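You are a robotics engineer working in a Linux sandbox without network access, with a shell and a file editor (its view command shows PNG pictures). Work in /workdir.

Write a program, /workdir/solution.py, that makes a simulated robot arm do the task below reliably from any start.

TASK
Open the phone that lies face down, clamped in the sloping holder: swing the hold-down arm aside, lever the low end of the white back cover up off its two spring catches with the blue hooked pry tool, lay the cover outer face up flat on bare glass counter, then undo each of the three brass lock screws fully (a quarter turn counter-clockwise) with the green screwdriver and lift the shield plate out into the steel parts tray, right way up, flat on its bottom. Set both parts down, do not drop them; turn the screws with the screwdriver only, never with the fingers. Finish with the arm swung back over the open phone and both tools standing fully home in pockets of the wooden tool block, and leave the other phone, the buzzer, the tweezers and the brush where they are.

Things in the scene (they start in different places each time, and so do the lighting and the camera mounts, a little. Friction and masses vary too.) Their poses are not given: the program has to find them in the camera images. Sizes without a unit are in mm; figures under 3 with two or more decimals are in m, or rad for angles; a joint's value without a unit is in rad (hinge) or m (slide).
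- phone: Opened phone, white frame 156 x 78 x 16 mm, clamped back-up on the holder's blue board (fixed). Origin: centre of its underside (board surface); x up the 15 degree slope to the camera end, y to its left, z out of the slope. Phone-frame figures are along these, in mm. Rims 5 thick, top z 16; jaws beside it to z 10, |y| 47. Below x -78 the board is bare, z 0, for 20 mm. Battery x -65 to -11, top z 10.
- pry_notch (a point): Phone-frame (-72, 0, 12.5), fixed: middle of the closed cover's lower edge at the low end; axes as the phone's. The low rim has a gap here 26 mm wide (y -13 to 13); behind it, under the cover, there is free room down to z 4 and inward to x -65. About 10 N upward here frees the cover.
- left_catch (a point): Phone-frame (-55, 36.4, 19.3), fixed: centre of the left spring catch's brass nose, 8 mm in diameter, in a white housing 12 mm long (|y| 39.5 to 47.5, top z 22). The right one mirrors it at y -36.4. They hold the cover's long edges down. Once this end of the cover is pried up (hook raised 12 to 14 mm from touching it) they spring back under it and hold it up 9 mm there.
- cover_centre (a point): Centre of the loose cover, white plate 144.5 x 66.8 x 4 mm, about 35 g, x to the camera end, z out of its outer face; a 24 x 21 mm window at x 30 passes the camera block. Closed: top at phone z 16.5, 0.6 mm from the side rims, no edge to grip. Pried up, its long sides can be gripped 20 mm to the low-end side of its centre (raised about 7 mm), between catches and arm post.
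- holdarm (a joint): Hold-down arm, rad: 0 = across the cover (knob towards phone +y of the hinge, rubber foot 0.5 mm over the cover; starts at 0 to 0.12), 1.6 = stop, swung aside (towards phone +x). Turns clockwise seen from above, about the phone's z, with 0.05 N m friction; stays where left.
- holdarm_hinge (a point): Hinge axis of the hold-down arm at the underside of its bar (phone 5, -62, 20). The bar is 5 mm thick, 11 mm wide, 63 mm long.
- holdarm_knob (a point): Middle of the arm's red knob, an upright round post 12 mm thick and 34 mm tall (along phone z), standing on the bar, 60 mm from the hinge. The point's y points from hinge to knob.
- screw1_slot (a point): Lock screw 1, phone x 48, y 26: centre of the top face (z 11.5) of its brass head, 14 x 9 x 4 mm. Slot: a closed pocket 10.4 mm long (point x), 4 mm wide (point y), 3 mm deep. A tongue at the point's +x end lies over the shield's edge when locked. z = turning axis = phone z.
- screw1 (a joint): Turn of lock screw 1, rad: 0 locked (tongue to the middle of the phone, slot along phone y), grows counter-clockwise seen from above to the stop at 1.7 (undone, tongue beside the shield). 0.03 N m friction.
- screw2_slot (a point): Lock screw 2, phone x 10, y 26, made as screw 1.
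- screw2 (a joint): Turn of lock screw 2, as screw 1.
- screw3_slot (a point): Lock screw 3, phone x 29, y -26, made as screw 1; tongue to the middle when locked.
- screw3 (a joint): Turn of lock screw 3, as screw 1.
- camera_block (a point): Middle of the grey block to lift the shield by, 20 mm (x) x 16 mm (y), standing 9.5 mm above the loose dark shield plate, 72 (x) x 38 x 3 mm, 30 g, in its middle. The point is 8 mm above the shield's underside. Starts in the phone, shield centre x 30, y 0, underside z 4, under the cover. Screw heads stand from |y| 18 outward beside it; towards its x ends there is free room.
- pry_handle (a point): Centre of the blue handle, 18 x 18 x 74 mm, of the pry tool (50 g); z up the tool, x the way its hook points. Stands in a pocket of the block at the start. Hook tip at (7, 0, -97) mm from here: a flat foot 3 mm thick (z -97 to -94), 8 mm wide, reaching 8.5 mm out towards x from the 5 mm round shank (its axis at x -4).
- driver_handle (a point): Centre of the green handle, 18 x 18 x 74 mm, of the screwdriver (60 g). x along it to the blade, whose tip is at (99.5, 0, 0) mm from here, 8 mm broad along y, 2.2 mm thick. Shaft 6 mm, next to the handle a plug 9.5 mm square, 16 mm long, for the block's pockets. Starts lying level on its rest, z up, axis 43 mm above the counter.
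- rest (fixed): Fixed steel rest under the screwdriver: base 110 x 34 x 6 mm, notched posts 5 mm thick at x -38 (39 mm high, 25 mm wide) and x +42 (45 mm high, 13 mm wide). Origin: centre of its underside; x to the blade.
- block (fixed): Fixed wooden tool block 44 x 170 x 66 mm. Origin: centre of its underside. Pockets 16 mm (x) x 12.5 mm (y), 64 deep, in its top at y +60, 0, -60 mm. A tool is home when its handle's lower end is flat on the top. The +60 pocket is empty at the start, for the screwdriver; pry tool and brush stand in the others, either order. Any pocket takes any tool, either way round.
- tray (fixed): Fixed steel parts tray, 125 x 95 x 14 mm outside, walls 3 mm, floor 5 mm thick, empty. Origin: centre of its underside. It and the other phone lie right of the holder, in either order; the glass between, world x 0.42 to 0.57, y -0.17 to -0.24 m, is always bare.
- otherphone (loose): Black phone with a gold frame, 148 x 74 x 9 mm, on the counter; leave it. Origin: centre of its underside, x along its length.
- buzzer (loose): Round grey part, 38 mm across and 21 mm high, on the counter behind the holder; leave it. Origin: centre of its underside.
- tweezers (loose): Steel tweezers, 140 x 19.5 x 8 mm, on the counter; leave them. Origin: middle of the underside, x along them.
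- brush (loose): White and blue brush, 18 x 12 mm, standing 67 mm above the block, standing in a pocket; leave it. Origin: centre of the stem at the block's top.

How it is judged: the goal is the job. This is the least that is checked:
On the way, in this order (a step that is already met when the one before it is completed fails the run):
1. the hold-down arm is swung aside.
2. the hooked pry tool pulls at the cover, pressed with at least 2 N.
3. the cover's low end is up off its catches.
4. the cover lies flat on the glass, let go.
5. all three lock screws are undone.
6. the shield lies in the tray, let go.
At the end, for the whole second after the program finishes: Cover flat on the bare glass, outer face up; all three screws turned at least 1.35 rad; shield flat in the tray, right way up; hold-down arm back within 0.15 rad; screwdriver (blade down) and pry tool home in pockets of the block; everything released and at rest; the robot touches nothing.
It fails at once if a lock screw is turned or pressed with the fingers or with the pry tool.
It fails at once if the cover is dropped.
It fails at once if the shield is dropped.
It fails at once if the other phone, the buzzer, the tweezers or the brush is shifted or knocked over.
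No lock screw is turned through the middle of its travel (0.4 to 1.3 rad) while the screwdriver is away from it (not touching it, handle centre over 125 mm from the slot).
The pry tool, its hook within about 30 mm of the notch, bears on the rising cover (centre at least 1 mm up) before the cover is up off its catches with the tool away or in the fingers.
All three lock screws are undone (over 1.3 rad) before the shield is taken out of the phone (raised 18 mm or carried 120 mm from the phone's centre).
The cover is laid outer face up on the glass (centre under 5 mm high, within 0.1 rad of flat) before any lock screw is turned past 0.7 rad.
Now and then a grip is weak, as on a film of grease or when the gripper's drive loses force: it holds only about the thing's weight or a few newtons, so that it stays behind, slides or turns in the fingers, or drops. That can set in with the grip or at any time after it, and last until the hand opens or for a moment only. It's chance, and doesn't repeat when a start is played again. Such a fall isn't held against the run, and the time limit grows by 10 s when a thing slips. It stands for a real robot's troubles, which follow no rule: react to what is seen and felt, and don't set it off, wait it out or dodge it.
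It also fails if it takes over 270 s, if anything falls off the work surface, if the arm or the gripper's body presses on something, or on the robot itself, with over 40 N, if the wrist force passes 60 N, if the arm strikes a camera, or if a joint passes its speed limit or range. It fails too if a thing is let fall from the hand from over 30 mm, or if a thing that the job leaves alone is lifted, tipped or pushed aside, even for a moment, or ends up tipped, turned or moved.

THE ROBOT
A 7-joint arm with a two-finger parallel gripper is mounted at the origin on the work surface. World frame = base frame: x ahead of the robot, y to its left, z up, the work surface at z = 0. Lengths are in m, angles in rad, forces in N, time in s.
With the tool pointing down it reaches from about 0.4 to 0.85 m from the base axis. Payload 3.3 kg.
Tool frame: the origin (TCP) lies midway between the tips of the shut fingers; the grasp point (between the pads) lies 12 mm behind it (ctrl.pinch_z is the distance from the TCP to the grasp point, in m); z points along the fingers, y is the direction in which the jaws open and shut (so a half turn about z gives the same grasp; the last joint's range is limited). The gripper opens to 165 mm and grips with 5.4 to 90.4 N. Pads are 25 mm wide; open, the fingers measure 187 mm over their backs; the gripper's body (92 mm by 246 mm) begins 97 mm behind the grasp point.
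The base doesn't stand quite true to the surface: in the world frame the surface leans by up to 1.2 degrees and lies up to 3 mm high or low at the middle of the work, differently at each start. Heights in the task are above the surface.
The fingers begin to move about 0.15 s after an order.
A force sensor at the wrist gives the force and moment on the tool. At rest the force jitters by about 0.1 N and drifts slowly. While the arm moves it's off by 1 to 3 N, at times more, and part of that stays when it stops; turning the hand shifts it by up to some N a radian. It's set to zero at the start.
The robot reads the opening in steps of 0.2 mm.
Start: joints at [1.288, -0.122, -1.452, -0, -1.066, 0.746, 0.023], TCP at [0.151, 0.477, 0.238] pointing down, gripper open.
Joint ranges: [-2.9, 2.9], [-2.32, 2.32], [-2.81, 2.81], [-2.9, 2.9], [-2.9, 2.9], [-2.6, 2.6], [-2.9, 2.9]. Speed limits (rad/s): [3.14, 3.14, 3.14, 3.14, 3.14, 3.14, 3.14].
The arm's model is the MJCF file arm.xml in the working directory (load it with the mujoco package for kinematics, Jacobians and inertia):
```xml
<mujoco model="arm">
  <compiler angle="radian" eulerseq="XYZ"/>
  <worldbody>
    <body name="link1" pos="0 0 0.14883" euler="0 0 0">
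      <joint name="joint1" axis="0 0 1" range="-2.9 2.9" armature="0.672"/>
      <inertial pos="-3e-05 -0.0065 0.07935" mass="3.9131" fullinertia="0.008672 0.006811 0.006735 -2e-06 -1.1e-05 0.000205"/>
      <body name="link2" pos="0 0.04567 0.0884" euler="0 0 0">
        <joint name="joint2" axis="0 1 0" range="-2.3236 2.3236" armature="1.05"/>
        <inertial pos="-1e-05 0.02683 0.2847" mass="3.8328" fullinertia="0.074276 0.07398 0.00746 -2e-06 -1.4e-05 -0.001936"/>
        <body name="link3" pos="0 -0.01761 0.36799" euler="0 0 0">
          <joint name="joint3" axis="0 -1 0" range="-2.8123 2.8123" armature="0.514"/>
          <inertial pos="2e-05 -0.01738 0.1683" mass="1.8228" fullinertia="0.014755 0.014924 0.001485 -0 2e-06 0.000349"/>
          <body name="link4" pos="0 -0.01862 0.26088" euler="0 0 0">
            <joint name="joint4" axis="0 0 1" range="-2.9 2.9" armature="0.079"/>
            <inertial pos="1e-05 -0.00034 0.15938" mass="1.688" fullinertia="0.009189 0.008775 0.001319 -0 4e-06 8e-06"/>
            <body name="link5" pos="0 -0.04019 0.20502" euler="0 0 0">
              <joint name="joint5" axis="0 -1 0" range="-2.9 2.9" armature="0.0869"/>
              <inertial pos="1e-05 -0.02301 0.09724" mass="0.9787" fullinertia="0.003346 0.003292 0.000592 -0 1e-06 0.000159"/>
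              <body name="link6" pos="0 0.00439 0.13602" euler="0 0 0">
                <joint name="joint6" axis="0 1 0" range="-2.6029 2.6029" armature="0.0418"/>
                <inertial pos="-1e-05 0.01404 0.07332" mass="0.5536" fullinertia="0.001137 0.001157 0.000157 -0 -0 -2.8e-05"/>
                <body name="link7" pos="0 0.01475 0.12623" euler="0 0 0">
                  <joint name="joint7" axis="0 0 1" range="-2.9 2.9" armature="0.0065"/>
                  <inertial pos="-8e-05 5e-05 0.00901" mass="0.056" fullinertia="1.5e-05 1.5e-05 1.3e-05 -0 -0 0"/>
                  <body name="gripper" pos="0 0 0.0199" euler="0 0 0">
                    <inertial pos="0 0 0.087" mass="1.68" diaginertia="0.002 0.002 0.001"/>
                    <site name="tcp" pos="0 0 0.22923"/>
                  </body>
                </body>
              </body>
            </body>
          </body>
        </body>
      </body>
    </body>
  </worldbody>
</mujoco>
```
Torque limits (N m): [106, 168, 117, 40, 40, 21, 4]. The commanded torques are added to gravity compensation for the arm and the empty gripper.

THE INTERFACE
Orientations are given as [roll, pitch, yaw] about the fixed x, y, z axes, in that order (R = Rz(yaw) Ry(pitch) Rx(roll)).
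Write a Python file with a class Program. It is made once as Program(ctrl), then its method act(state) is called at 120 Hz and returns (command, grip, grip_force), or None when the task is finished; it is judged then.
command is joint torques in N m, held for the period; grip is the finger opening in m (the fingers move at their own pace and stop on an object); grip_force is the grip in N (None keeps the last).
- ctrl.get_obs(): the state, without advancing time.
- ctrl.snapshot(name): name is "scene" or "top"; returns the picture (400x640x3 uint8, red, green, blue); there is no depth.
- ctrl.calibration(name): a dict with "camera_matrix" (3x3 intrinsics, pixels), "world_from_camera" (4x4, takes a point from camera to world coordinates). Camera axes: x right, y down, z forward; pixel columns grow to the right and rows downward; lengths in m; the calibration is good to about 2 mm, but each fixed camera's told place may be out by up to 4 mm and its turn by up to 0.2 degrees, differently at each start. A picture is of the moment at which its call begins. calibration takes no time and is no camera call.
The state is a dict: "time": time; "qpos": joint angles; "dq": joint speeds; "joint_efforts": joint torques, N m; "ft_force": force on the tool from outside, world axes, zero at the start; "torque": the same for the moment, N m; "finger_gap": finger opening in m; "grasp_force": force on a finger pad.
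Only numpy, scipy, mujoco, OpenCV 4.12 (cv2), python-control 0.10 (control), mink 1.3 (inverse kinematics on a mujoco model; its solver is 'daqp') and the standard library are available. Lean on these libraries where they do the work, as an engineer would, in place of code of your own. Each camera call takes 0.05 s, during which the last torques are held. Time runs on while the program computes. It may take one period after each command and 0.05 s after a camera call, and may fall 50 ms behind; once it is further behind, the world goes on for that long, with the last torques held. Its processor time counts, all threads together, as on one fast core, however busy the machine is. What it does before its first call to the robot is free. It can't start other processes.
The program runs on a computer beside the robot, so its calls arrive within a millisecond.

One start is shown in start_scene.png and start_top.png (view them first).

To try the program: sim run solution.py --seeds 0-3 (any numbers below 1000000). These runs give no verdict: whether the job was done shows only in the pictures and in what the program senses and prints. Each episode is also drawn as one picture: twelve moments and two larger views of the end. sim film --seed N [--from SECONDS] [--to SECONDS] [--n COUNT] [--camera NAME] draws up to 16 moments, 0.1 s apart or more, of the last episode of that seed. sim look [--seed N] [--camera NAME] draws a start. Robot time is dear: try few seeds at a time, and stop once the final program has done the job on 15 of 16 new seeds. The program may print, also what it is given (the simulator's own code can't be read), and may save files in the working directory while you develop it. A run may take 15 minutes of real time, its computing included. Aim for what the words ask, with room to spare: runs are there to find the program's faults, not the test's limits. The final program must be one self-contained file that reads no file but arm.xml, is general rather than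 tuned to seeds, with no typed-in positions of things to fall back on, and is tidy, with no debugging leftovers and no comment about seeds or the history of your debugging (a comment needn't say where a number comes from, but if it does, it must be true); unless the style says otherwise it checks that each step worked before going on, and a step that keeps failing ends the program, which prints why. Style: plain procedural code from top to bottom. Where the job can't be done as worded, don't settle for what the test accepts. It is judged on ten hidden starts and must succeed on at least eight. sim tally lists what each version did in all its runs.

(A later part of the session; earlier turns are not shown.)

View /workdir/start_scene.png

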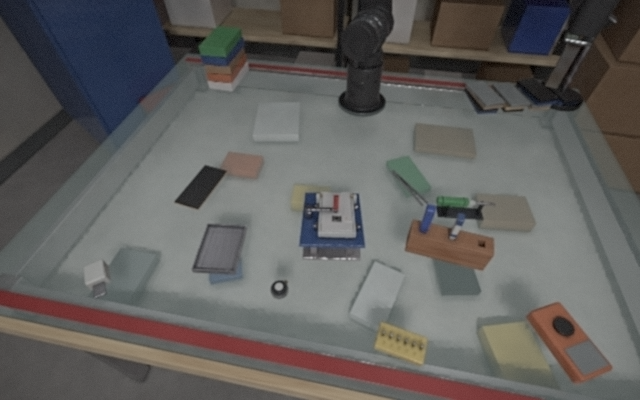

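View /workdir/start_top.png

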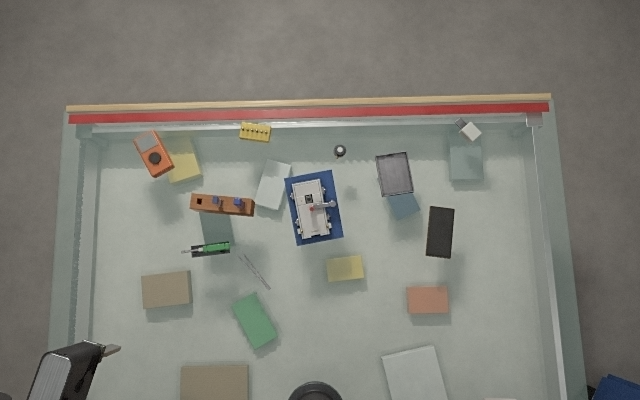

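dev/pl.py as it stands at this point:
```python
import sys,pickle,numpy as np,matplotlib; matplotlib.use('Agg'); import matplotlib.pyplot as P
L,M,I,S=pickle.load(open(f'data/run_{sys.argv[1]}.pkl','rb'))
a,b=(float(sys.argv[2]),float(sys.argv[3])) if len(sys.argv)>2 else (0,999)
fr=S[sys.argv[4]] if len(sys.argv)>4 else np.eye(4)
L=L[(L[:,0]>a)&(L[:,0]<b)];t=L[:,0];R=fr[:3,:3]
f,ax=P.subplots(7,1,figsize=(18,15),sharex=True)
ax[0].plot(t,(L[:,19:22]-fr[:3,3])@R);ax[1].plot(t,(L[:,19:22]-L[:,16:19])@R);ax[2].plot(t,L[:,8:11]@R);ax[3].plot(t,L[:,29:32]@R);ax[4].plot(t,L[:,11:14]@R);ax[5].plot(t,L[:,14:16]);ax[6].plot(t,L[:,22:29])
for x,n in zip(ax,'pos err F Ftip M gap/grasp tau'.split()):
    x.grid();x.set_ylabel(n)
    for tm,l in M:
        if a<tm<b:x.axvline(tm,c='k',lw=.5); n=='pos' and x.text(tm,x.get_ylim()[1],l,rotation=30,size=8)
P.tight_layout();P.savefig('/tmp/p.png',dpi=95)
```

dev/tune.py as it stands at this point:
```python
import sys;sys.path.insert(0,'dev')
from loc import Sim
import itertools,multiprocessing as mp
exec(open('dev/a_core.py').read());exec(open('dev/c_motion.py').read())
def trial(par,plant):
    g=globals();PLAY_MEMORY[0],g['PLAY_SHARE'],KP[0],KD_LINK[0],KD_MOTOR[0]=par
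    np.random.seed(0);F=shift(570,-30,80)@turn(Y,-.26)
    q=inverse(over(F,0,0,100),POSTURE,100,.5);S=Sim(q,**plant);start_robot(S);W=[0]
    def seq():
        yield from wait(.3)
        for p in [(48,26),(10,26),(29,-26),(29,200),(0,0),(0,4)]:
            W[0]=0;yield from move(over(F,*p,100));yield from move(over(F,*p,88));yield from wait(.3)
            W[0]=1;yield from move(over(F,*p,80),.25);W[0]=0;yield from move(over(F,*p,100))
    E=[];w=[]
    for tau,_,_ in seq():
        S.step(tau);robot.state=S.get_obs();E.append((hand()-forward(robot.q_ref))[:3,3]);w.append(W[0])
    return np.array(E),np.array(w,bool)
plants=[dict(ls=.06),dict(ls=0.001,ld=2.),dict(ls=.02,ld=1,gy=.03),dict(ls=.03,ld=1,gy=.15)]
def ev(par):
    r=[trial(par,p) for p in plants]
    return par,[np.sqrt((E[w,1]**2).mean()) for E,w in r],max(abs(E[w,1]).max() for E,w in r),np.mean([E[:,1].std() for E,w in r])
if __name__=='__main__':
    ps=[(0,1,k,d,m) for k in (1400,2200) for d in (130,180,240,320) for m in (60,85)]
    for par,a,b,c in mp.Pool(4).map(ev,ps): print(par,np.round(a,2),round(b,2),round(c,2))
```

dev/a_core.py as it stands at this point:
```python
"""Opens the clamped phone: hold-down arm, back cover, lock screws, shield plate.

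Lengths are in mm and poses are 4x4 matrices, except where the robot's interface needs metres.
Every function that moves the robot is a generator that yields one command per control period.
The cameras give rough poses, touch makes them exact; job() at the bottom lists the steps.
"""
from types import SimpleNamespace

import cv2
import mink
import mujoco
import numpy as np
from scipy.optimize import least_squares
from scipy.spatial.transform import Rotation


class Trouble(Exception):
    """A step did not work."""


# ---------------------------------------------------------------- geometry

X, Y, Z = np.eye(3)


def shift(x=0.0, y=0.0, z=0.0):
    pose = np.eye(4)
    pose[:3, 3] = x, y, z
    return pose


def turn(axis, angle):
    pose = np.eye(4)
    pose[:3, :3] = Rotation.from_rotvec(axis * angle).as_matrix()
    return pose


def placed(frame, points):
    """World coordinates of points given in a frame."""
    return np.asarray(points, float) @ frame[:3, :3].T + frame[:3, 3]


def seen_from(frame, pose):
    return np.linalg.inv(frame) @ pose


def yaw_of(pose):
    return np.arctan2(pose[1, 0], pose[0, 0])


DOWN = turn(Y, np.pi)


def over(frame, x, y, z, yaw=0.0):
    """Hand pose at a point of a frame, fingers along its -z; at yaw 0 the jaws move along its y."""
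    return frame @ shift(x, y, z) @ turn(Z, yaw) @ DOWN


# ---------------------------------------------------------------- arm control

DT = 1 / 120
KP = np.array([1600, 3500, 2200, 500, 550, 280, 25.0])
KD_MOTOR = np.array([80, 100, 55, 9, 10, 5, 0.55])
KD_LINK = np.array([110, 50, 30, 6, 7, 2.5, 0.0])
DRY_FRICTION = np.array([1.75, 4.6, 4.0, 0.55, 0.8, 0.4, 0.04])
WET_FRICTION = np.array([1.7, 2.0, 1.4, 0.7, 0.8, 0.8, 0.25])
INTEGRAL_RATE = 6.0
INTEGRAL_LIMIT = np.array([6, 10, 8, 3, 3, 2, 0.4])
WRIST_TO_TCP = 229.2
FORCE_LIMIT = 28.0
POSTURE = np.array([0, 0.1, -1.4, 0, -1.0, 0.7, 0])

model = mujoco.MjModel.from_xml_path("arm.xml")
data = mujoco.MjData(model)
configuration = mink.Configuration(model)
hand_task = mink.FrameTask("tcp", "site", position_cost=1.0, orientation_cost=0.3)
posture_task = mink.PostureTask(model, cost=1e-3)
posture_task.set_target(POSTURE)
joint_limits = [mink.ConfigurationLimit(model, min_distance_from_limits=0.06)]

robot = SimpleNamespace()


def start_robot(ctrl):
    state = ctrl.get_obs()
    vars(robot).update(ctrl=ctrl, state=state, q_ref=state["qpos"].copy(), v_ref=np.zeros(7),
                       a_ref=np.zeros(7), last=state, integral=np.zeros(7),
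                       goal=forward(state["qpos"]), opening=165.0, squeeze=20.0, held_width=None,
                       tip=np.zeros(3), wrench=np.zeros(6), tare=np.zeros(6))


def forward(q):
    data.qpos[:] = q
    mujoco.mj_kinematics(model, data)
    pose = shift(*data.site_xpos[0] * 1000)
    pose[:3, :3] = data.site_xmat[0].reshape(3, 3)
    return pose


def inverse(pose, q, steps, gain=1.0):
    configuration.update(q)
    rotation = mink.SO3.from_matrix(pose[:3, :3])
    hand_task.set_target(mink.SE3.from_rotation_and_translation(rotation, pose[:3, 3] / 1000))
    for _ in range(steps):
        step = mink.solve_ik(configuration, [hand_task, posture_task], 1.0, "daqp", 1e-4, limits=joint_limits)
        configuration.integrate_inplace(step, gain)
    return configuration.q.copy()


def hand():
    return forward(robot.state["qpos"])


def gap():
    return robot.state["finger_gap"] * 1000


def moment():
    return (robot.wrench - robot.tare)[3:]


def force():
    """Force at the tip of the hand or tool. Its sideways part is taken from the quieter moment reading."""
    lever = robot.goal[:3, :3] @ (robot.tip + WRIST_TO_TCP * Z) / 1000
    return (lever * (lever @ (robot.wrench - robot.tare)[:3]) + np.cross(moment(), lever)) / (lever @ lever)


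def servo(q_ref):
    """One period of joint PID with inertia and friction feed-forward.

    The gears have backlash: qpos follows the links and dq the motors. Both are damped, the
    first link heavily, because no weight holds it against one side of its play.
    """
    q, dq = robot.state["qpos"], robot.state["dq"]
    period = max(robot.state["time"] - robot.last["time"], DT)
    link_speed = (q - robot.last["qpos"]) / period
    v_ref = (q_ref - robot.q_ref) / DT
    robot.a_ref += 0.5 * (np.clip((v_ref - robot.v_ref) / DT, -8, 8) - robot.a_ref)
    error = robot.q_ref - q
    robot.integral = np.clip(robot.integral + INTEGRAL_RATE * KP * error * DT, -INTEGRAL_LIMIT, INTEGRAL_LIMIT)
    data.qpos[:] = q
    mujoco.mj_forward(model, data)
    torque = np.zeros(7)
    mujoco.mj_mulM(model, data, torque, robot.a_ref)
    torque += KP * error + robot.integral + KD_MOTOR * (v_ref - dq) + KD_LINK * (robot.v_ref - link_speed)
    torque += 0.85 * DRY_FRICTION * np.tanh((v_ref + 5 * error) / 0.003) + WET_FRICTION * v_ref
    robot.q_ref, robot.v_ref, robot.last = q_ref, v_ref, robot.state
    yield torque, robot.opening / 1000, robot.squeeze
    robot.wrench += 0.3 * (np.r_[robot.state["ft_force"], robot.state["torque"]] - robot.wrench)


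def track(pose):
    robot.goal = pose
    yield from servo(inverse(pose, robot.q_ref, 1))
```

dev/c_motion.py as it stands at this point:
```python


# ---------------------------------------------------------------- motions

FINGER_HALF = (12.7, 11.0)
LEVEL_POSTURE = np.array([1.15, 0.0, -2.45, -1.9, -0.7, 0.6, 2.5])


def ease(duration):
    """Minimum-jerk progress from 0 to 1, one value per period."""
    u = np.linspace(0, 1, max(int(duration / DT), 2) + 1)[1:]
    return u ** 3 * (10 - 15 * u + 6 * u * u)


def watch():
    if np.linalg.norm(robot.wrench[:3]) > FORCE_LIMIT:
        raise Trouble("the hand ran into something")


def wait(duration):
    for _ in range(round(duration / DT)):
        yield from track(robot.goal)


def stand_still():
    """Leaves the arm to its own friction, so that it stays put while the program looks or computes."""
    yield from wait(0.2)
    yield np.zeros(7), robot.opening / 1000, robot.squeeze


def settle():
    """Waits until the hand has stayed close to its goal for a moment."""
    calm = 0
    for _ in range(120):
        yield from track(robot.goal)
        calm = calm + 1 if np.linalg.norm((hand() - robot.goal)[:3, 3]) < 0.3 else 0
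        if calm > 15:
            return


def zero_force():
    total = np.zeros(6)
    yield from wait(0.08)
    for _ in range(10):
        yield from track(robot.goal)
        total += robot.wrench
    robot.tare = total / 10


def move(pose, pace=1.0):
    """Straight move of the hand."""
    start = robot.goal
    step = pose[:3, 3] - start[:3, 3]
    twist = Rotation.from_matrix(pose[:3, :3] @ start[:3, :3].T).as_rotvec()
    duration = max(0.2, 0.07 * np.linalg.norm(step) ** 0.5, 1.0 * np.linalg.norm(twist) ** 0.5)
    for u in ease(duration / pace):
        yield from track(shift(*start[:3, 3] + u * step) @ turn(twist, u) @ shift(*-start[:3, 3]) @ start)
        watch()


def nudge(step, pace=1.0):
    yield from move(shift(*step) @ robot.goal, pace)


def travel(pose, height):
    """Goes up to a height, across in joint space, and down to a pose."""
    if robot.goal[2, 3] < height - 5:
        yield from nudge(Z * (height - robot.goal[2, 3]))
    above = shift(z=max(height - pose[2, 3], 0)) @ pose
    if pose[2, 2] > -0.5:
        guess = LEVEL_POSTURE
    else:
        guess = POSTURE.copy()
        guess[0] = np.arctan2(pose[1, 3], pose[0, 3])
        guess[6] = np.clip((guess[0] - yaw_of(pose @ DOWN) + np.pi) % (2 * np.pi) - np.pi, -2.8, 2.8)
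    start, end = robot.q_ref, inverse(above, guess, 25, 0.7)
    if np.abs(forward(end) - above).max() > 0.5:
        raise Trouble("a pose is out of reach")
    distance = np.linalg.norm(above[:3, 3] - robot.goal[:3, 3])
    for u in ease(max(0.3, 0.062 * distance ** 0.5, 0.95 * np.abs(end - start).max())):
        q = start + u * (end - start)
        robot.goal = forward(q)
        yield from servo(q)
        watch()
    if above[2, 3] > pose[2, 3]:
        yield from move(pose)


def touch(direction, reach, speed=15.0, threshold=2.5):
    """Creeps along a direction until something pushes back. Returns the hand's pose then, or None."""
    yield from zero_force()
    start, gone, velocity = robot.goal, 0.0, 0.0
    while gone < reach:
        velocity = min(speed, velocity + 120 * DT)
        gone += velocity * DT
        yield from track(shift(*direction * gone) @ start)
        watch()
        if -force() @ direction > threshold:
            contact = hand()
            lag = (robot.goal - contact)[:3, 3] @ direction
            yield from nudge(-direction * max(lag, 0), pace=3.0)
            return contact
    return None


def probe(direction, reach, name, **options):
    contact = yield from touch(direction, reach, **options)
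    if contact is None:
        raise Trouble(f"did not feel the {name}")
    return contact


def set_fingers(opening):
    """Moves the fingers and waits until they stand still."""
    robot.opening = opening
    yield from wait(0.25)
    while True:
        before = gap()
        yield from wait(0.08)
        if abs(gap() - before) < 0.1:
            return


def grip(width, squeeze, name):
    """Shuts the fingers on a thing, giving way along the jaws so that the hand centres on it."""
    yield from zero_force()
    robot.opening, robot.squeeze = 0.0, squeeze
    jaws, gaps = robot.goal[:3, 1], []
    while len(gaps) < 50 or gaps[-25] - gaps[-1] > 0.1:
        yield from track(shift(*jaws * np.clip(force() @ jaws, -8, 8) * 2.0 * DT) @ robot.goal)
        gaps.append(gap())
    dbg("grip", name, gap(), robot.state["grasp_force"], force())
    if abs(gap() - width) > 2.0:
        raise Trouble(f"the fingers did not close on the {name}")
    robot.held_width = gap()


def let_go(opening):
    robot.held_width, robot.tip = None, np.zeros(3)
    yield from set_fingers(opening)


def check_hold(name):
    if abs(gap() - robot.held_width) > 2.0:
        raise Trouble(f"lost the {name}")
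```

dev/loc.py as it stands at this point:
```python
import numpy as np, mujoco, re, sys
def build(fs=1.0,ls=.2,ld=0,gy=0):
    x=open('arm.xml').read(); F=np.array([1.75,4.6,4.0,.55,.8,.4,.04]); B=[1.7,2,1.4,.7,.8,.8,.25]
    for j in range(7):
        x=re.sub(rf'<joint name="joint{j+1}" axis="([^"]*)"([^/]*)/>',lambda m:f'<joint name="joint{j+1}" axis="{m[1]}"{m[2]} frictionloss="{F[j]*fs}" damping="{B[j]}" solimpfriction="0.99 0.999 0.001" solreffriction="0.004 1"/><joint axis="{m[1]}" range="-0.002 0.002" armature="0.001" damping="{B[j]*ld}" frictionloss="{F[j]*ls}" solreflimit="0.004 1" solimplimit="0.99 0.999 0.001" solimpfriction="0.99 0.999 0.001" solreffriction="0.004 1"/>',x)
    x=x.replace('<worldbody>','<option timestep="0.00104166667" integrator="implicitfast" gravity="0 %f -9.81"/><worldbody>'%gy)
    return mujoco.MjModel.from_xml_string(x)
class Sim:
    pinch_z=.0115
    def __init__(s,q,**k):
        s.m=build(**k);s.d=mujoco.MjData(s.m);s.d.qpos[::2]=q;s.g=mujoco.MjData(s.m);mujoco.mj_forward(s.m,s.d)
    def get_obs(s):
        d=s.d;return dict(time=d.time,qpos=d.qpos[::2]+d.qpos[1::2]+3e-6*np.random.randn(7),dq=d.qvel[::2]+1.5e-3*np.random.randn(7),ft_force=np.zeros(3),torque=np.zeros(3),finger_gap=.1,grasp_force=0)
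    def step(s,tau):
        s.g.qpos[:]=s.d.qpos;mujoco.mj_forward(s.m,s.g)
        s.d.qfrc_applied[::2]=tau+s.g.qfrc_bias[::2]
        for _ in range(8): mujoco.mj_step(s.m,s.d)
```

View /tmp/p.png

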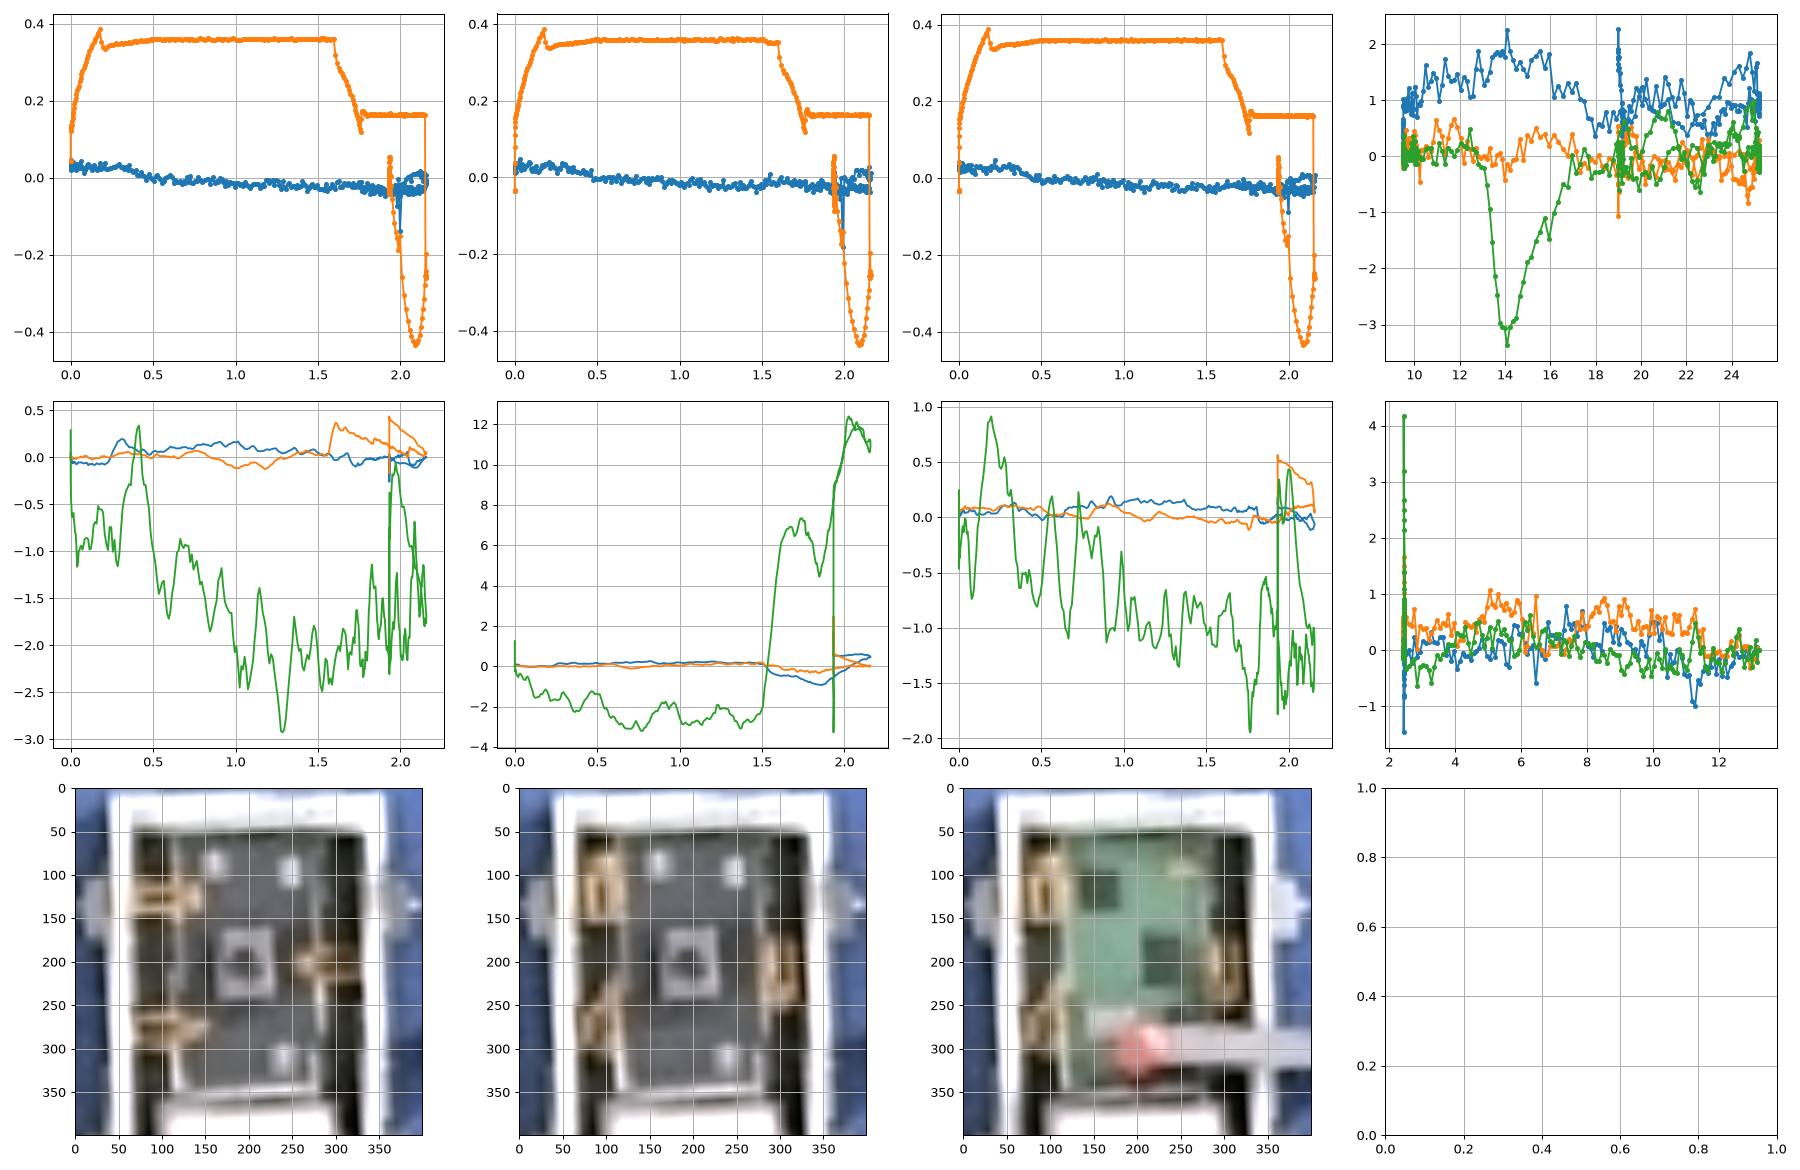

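```bash
cd /workdir; cat > dev/tune.py <<'E'
import sys;sys.path.insert(0,'dev')
from loc import Sim
import itertools,multiprocessing as mp
exec(open('dev/a_core.py').read());exec(open('dev/c_motion.py').read())
def trial(par,plant,tilt):
    KP[5],KD_LINK[5],KD_MOTOR[5],KD_LINK[4],KD_LINK[3],KD_LINK[1],KD_LINK[2]=par
    np.random.seed(0);F=shift(590,260,66)@turn(Y,tilt)
    q=inverse(over(F,0,0,100),POSTURE,100,.5);S=Sim(q,**plant);start_robot(S);W=[0]
    def seq():
        yield from wait(.3)
        for p in [(48,26),(10,26),(29,-26),(29,200),(0,0),(0,4)]:
            W[0]=0;yield from move(over(F,*p,100));yield from move(over(F,*p,88));yield from wait(.3)
            W[0]=1;yield from move(over(F,*p,80),.25);W[0]=0;yield from move(over(F,*p,100))
    E=[];w=[]
    for tau,_,_ in seq():
        S.step(tau);robot.state=S.get_obs();E.append((hand()-forward(robot.q_ref))[:3,3]);w.append(W[0])
    return np.linalg.norm(E,axis=1),np.array(w,bool)
plants=[(dict(ls=.03),0),(dict(ls=0.001,ld=.5),0.02),(dict(ls=.02,ld=1,gy=.03,fs=.8),-.01),(dict(ls=.02,ld=1,gy=.03),-.26)]
def ev(par):
    r=[trial(par,*p) for p in plants]
    return par,[np.sqrt((E[w]**2).mean()) for E,w in r],max(abs(E[w]).max() for E,w in r),np.mean([E.mean() for E,w in r])
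if __name__=='__main__':
    ps=[(280,2.5,5,7,6,50,30)]+[(k,d,m,7,6,50,30) for k in (140,200,280) for d in (4,6,8) for m in (4,5.5)]+[(200,5,5.5,a,b,c,d) for a,b,c,d in [(3,6,50,30),(11,6,50,30),(7,10,50,30),(7,6,80,50),(7,6,25,15),(11,10,80,50)]]
    for par,a,b,c in mp.Pool(4).map(ev,ps): print(par,np.round(a,2),round(b,2),round(c,2))
E
OMP_NUM_THREADS=1 python dev/tune.py
```

```text
(280, 2.5, 5, 7, 6, 50, 30) [0.62 0.56 0.2  0.31] 1.32 0.5
(140, 4, 4, 7, 6, 50, 30) [0.42 0.56 0.22 0.33] 1.32 0.49
(140, 4, 5.5, 7, 6, 50, 30) [0.4  0.56 0.23 0.33] 1.34 0.49
(140, 6, 4, 7, 6, 50, 30) [0.41 0.57 0.22 0.32] 1.34 0.48
(140, 6, 5.5, 7, 6, 50, 30) [0.41 0.56 0.2  0.33] 1.34 0.48
(140, 8, 4, 7, 6, 50, 30) [0.39 0.56 0.2  0.32] 1.35 0.47
(140, 8, 5.5, 7, 6, 50, 30) [0.39 0.56 0.2  0.32] 1.34 0.48
(200, 4, 4, 7, 6, 50, 30) [0.49 0.59 0.22 0.32] 1.32 0.49
(200, 4, 5.5, 7, 6, 50, 30) [0.41 0.57 0.22 0.32] 1.33 0.49
(200, 6, 4, 7, 6, 50, 30) [0.36 0.57 0.2  0.32] 1.33 0.47
(200, 6, 5.5, 7, 6, 50, 30) [0.38 0.56 0.2  0.32] 1.32 0.47
(200, 8, 4, 7, 6, 50, 30) [0.37 0.57 0.2  0.32] 1.31 0.47
(200, 8, 5.5, 7, 6, 50, 30) [0.38 0.56 0.2  0.32] 1.32 0.47
(280, 4, 4, 7, 6, 50, 30) [0.53 0.56 0.2  0.31] 1.33 0.49
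(280, 4, 5.5, 7, 6, 50, 30) [0.49 0.56 0.2  0.31] 1.33 0.49
(280, 6, 4, 7, 6, 50, 30) [0.46 0.57 0.21 0.32] 1.32 0.48
(280, 6, 5.5, 7, 6, 50, 30) [0.5  0.56 0.2  0.31] 1.3 0.48
(280, 8, 4, 7, 6, 50, 30) [0.42 0.56 0.21 0.31] 1.33 0.47
(280, 8, 5.5, 7, 6, 50, 30) [0.37 0.56 0.2  0.31] 1.32 0.47
(200, 5, 5.5, 3, 6, 50, 30) [0.38 0.57 0.22 0.32] 1.33 0.48
(200, 5, 5.5, 11, 6, 50, 30) [0.38 0.56 0.22 0.32] 1.32 0.48
(200, 5, 5.5, 7, 10, 50, 30) [0.32 0.56 0.22 0.32] 1.32 0.47
(200, 5, 5.5, 7, 6, 80, 50) [0.38 0.56 0.21 0.32] 1.33 0.47
(200, 5, 5.5, 7, 6, 25, 15) [0.4  0.57 0.2  0.33] 1.33 0.49
(200, 5, 5.5, 11, 10, 80, 50) [0.4  0.56 0.22 0.31] 1.32 0.47
```

```bash
cd /workdir; python - <<'E'
s=open('dev/a_core.py').read()
s=s.replace('550, 280, 25.0','550, 200, 25.0').replace('9, 10, 5, 0.55','9, 10, 5.5, 0.55').replace('30, 6, 7, 2.5, 0.0','30, 8, 7, 6, 0.0')
open('dev/a_core.py','w').write(s)
s=open('dev/c_motion.py').read()
s=s.replace('max(0.2, 0.07 * np.linalg.norm(step) ** 0.5, 1.0 * np.linalg.norm(twist) ** 0.5)','max(0.15 + 0.065 * np.linalg.norm(step) ** 0.5, 0.25 + 0.8 * np.linalg.norm(twist))').replace('pace=3.0','pace=1.7')
open('dev/c_motion.py','w').write(s)
s=open('dev/e_job.py').read()
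s=s.replace('pace=0.18','pace=0.6')
open('dev/e_job.py','w').write(s)
E
cat > dev/t2.py <<'E'
def spin(spot,a0,a1,rate,load):
    phone=scene.phone;z=phone[:3,2];a=a0;r=0;sg=np.sign(a1-a0)
    while sg*(a1-a)>0:
        r=min(rate,r+4*DT);a+=sg*r*DT
        spot[:2]+=np.clip(force()@phone[:3,:2],-4,4)*1.5*DT
        if load: spot[2]+=np.clip(force()@z-load,-4,4)*.4*DT
        yield from track(tip_over(phone,*spot,ACROSS+a));watch()
        if abs(moment()@z)>.18:break
    dbg('spun',a,spot,moment()@z);return a
def job():
    yield from survey()
    yield from swing_arm(1.57)
    yield from take_tool(scene.pry_pocket, 60, "pry tool")
    yield from pry()
    yield from return_tool(scene.pry_pocket, 60, "pry tool")
    yield from move_cover()
    yield from stand_driver()
    yield from take_tool(60, 62.5, "screwdriver")
    yield from measure_blade()
    phone=scene.phone;x,y,z=phone[:3,:3].T
    for i,(sx,sy) in enumerate(SCREWS):
        yield from move(tip_over(phone, sx, sy, 22));yield from move(tip_over(phone, sx, sy, 13));yield from settle()
        spot=tip_in(phone,(yield from probe(-z,7,'s',speed=8)));dbg('slot',spot)
        spot[2]+=.3
        yield from move(tip_over(phone,*spot))
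        if i==0:
            for d,th in [(x,1.5),(x,5),(-x,1.5),(-x,5),(y,1.5),(-y,1.5),(-z,8)]:
                c=yield from touch(d,5,speed=5,threshold=th);dbg('wall',th,None if c is None else tip_in(phone,c));yield from move(tip_over(phone,*spot))
        yield from zero_force();dbg('start')
        a=0
        if i==0:
            a=yield from spin(spot,0,1.1,.5,0);a=yield from spin(spot,a,-.1,.5,0)
        a=yield from spin(spot,a,2.6,.6,5 if i==1 else 0)
        yield from move(tip_over(phone, *spot, ACROSS + a - 0.25))
        yield from move(tip_over(phone, *spot[:2], 22, ACROSS + a - 0.25), pace=0.7)
    yield from look(0);photograph('top',6);photograph('scene',6)
E
cat dev/{a_core,b_vision,c_motion,d_survey,e_job,t2,z_main,zz_log}.py > dev/try.py; sim run dev/try.py --seeds 9
```

```text
seed 9: ran (43.69 s, 0.12 s of it while the program computed)
  peaks (forces smoothed over 0.04 s; joint_speed as a share of its limit): {'wrist_N': 29.96, 'joint_speed': 0.64}
  printed:
    Traceback (most recent call last):
      File "/workdir/dev/try.py", line 865, in act
        try: r=_P.act(s,st)
               ~~~~~~^^^^^^
      File "/workdir/dev/try.py", line 850, in act
        return next(self.commands, None)
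      File "/workdir/dev/try.py", line 818, in job
        yield from pry()
      File "/workdir/dev/try.py", line 671, in pry
        contact = yield from probe(x, 19, "notch")
                  ^^^^^^^^^^^^^^^^^^^^^^^^^^^^^^^^
      File "/workdir/dev/try.py", line 471, in probe
        raise Trouble(f"did not feel the {name}")
    program.Trouble: did not feel the notch
    25.6 survey [-0.01 -0.01  1.    6.92] [-5.75 -1.53  0.08] [ 0.37 -0.2  -0.25] 51.86 0.079 0.0
    29.5 grip knob 11.532 8.0 [ 0.17  0.27 -0.09]
    36.7 grip pry tool 17.67 70.0 [ 0.04 -0.01  1.52]
    40.6 board [-86.8    1.4   25.85]
    log data/run_11610.pkl
seed 9 drawn, picture: /workdir/pics/film_17_9.png
1 run
```

```bash
cd /workdir; python dev/pl.py 11610 35 44 phone
```

View /tmp/p.png

View /workdir/pics/film_17_9.png

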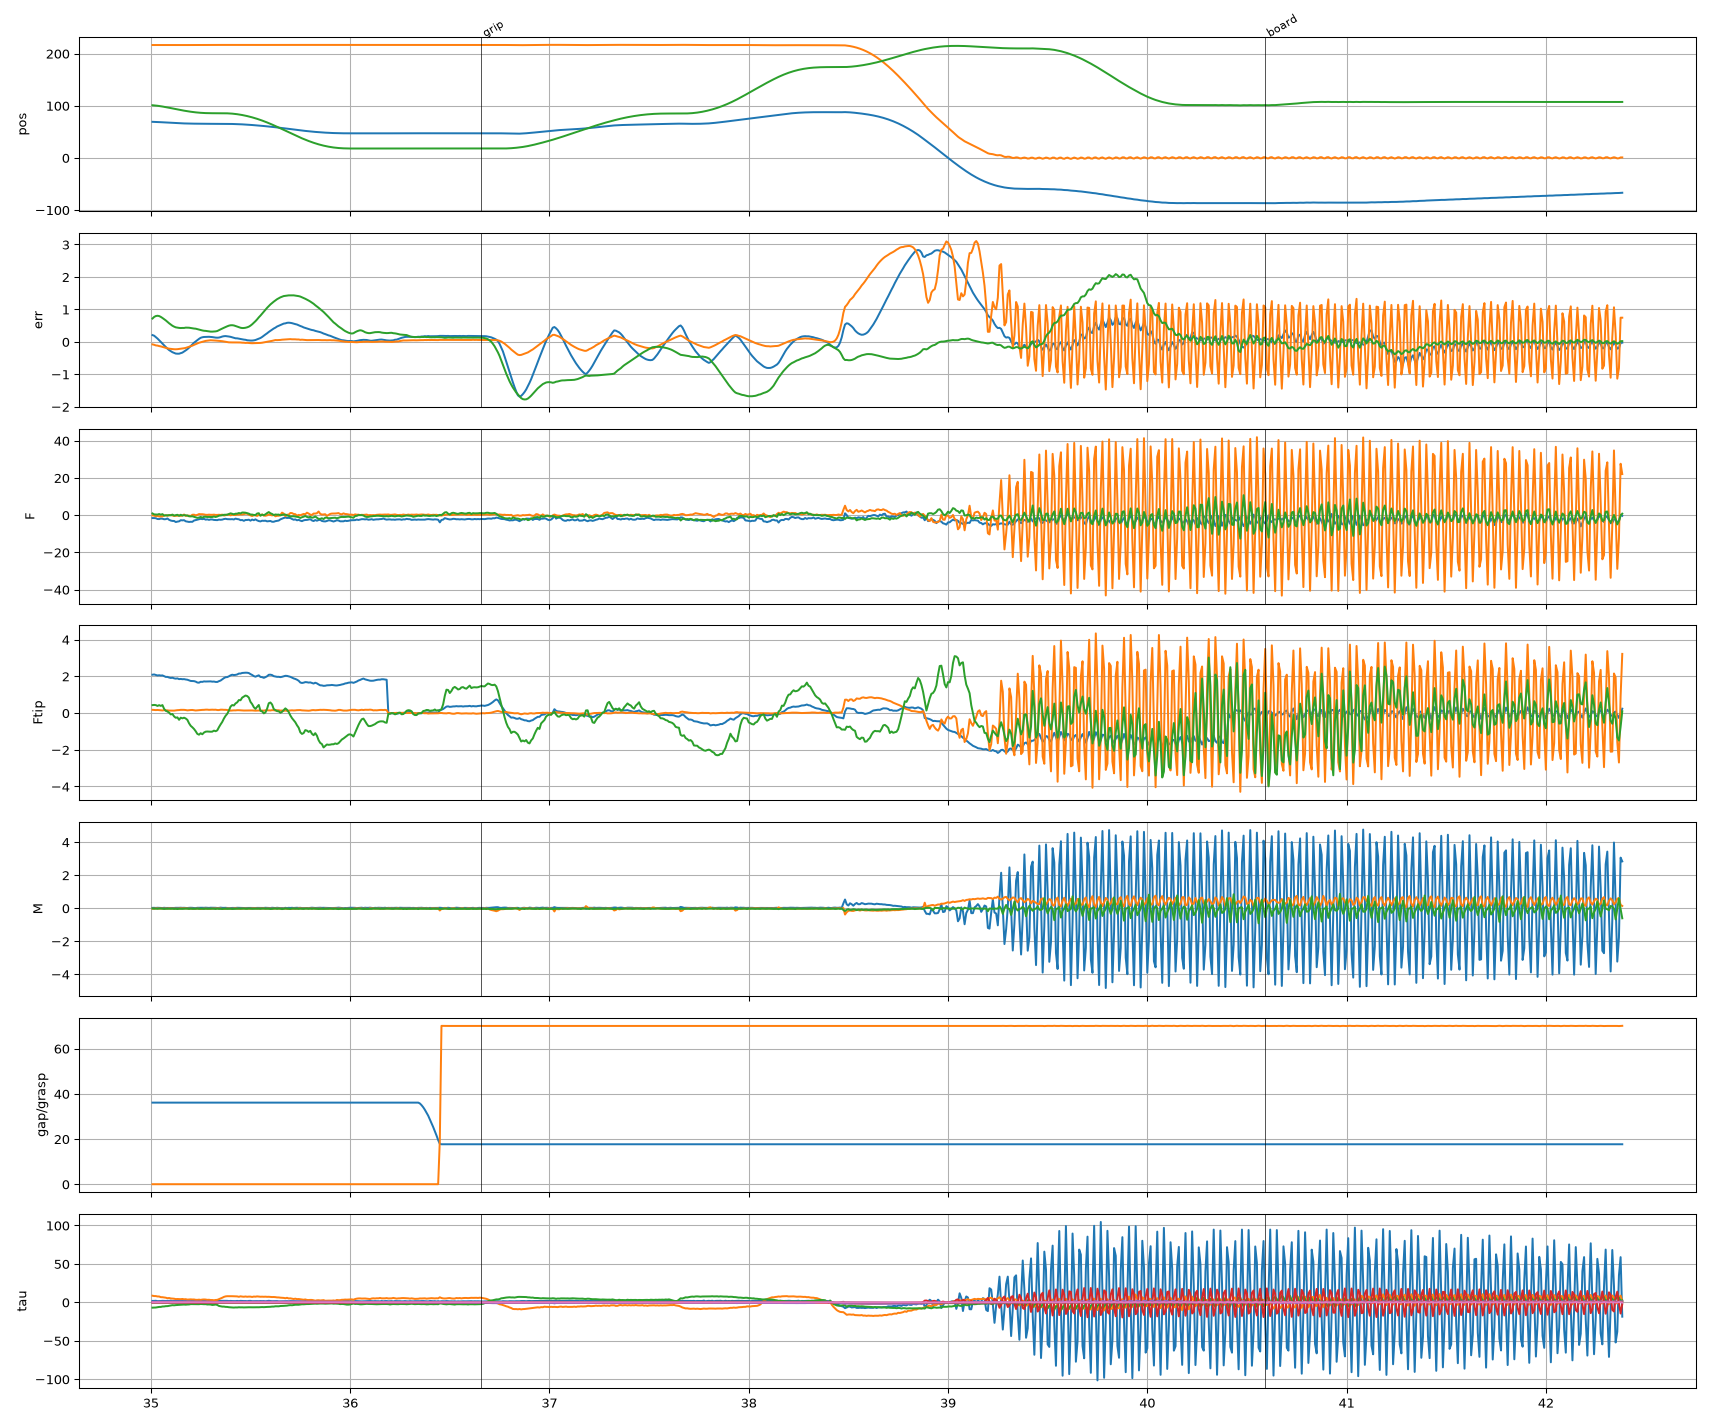

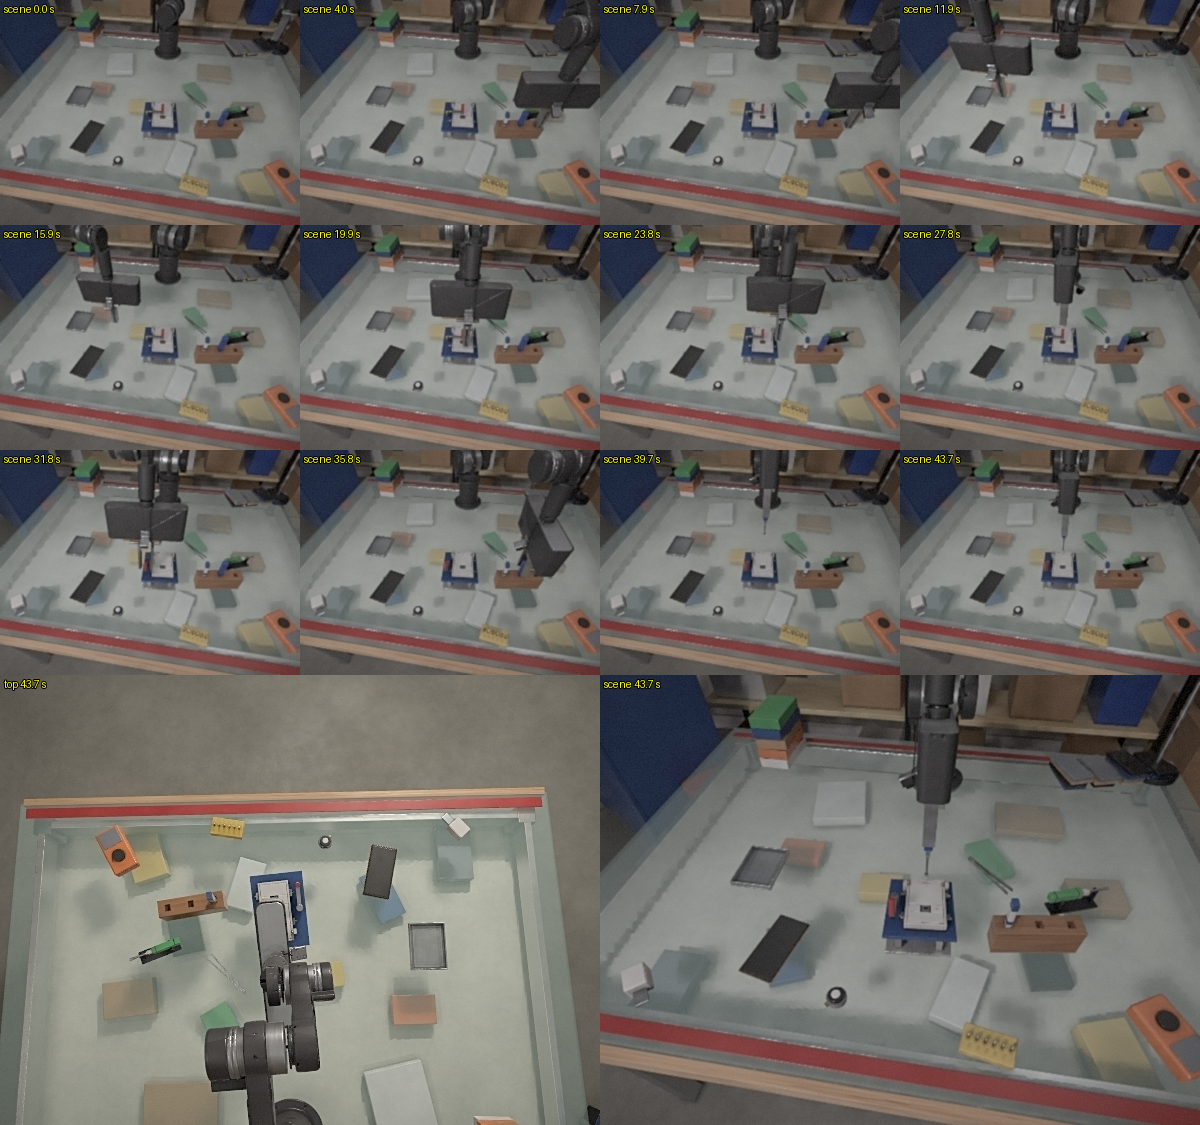

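```bash
cd /workdir; python - <<'E'
s=open('dev/a_core.py').read()
s=s.replace('''    mujoco.mj_mulM(model, data, torque, robot.a_ref)
    torque += KP * error + robot.integral + KD_MOTOR * (v_ref - dq) + KD_LINK * (robot.v_ref - link_speed)''','''    mujoco.mj_mulM(model, data, torque, robot.a_ref + LINK_DAMPING * (robot.v_ref - link_speed))
    torque += KP * error + robot.integral + KD_MOTOR * (v_ref - dq)''')
import re
s=re.sub(r'KD_LINK = .*','LINK_DAMPING = 35.0',s)
s=s.replace('''Both are damped, the
    first link heavily, because no weight holds it against one side of its play.''','''Both are damped, so
    that a link with no weight on it does not rattle in its play.''')
open('dev/a_core.py','w').write(s)
s=open('dev/loc.py').read()
s=s.replace('''        s.d.qfrc_applied[::2]=tau+s.g.qfrc_bias[::2]
        for _ in range(8): mujoco.mj_step(s.m,s.d)''','''        for i in range(8):
            if i==s.delay: s.d.qfrc_applied[::2]=tau+s.g.qfrc_bias[::2]
            mujoco.mj_step(s.m,s.d)''').replace('def __init__(s,q,**k):','def __init__(s,q,delay=0,**k):\n        s.delay=delay')
open('dev/loc.py','w').write(s)
E
cat > dev/tune.py <<'E'
import sys;sys.path.insert(0,'dev')
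from loc import Sim
import itertools,multiprocessing as mp
exec(open('dev/a_core.py').read());exec(open('dev/c_motion.py').read())
KP0=KP.copy();KD0=KD_MOTOR.copy()
def trial(par,plant,F,q0):
    globals()['LINK_DAMPING'],KP[0],kd=par;KD_MOTOR[:]=KD0*kd
    np.random.seed(0)
    q=inverse(over(F,0,0,100),q0,100,.5);S=Sim(q,**plant);start_robot(S);W=[0]
    def seq():
        yield from wait(.3)
        for p in [(48,26),(10,26),(29,-26),(29,150),(0,0)]:
            W[0]=0;yield from move(over(F,*p,100));yield from move(over(F,*p,88));yield from wait(.3)
            W[0]=1;yield from move(over(F,*p,80),.25);W[0]=0;yield from move(over(F,*p,100))
    E=[];w=[];T=[]
    for tau,_,_ in seq():
        S.step(tau);robot.state=S.get_obs();E.append((hand()-forward(robot.q_ref))[:3,3]);w.append(W[0]);T.append(tau)
    return np.linalg.norm(E,axis=1),np.array(w,bool),np.diff(T,axis=0).std(0).max()
A=dict(ls=.03,ld=.5);D=dict(ls=.03,ld=.5,delay=3)
Fs=[(shift(590,260,66),POSTURE),(shift(590,0,60)@turn(Y,-.26),POSTURE),(shift(440,0,100)@turn(Y,-.26),POSTURE),(shift(420,-200,-80),POSTURE),(shift(660,300,120)@turn(Y,-1.57),LEVEL_POSTURE)]
def ev(par):
    r=[trial(par,p,*F) for p in (A,D) for F in Fs]
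    return par,[np.sqrt((E[w]**2).mean()) for E,w,_ in r],[x[2] for x in r]
if __name__=='__main__':
    ps=list(itertools.product([20,30,40,55],[1000,1600],[.75,1]))
    for par,a,b in mp.Pool(4).map(ev,ps): print(par,np.round(a,2),np.round(b,1))
E
OMP_NUM_THREADS=1 python dev/tune.py
```

```text
(20, 1000, 0.75) [0.2  0.17 0.18 0.17 0.39 0.22 0.17 0.18 0.19 0.44] [0.9 0.7 0.5 0.7 0.8 0.8 0.6 0.6 0.5 0.7]
(20, 1000, 1) [0.21 0.16 0.16 0.18 0.29 0.22 0.17 0.16 0.19 0.31] [1.1 0.8 0.6 0.8 0.9 0.9 0.7 0.6 0.6 0.7]
(20, 1600, 0.75) [0.2  0.33 0.27 0.27 0.69 0.22 0.34 0.27 0.29 0.84] [0.9 0.7 0.5 0.7 0.8 0.8 0.6 0.6 0.5 0.7]
(20, 1600, 1) [0.21 0.18 0.15 0.29 0.65 0.21 0.18 0.15 0.3  0.65] [1.1 0.8 0.6 0.8 0.9 0.9 0.7 0.6 0.6 0.8]
(30, 1000, 0.75) [0.21 0.16 0.16 0.16 0.35 0.21 0.16 0.16 0.17 0.3 ] [0.9 0.8 0.5 0.7 0.8 0.8 0.6 0.6 0.6 0.7]
(30, 1000, 1) [0.2  0.16 0.17 0.16 0.36 0.21 0.16 0.17 0.17 0.28] [1.1 0.9 0.6 0.9 0.9 1.  0.7 0.7 0.6 0.8]
(30, 1600, 0.75) [0.2  0.17 0.15 0.16 0.26 0.21 0.18 0.16 0.25 0.41] [0.9 0.8 0.5 0.7 0.8 0.8 0.6 0.6 0.6 0.7]
(30, 1600, 1) [0.2  0.18 0.16 0.26 0.22 0.21 0.18 0.15 0.27 0.4 ] [1.1 0.9 0.6 0.9 0.9 1.  0.7 0.7 0.6 0.8]
(40, 1000, 0.75) [0.2  0.15 0.16 0.16 0.34 0.21 0.15 0.16 0.16 0.34] [0.9 0.9 0.6 0.8 0.8 1.  0.6 0.8 0.6 0.7]
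(40, 1000, 1) [0.21 0.16 0.17 0.16 0.38 0.21 0.16 0.17 0.16 0.32] [1.1 1.  0.6 1.  1.  1.1 0.7 0.8 0.7 0.8]
(40, 1600, 0.75) [0.2  0.17 0.16 0.16 0.25 0.2  0.18 0.15 0.16 0.21] [0.9 0.9 0.6 0.8 0.8 1.  0.6 0.8 0.6 0.7]
(40, 1600, 1) [0.2  0.16 0.16 0.16 0.25 0.2  0.16 0.15 0.16 0.22] [1.1 1.  0.6 1.  1.  1.1 0.7 0.8 0.7 0.8]
(55, 1000, 0.75) [0.21 0.16 0.16 0.15 0.3  0.21 0.15 0.16 0.16 0.31] [1.  1.1 0.7 0.9 0.9 1.2 0.7 0.9 0.8 0.9]
(55, 1000, 1) [0.21 0.16 0.16 0.16 0.35 0.22 0.16 0.16 0.16 0.35] [1.2 1.2 0.7 1.  1.  1.3 0.7 0.9 0.8 0.9]
(55, 1600, 0.75) [0.2  0.16 0.16 0.15 0.22 0.2  0.15 0.16 0.16 0.24] [1.  1.1 0.7 0.9 0.9 1.2 0.7 0.9 0.8 0.9]
(55, 1600, 1) [0.2  0.15 0.16 0.15 0.29 0.2  0.15 0.16 0.16 0.25] [1.2 1.2 0.7 1.  1.  1.3 0.7 0.9 0.8 0.9]
```

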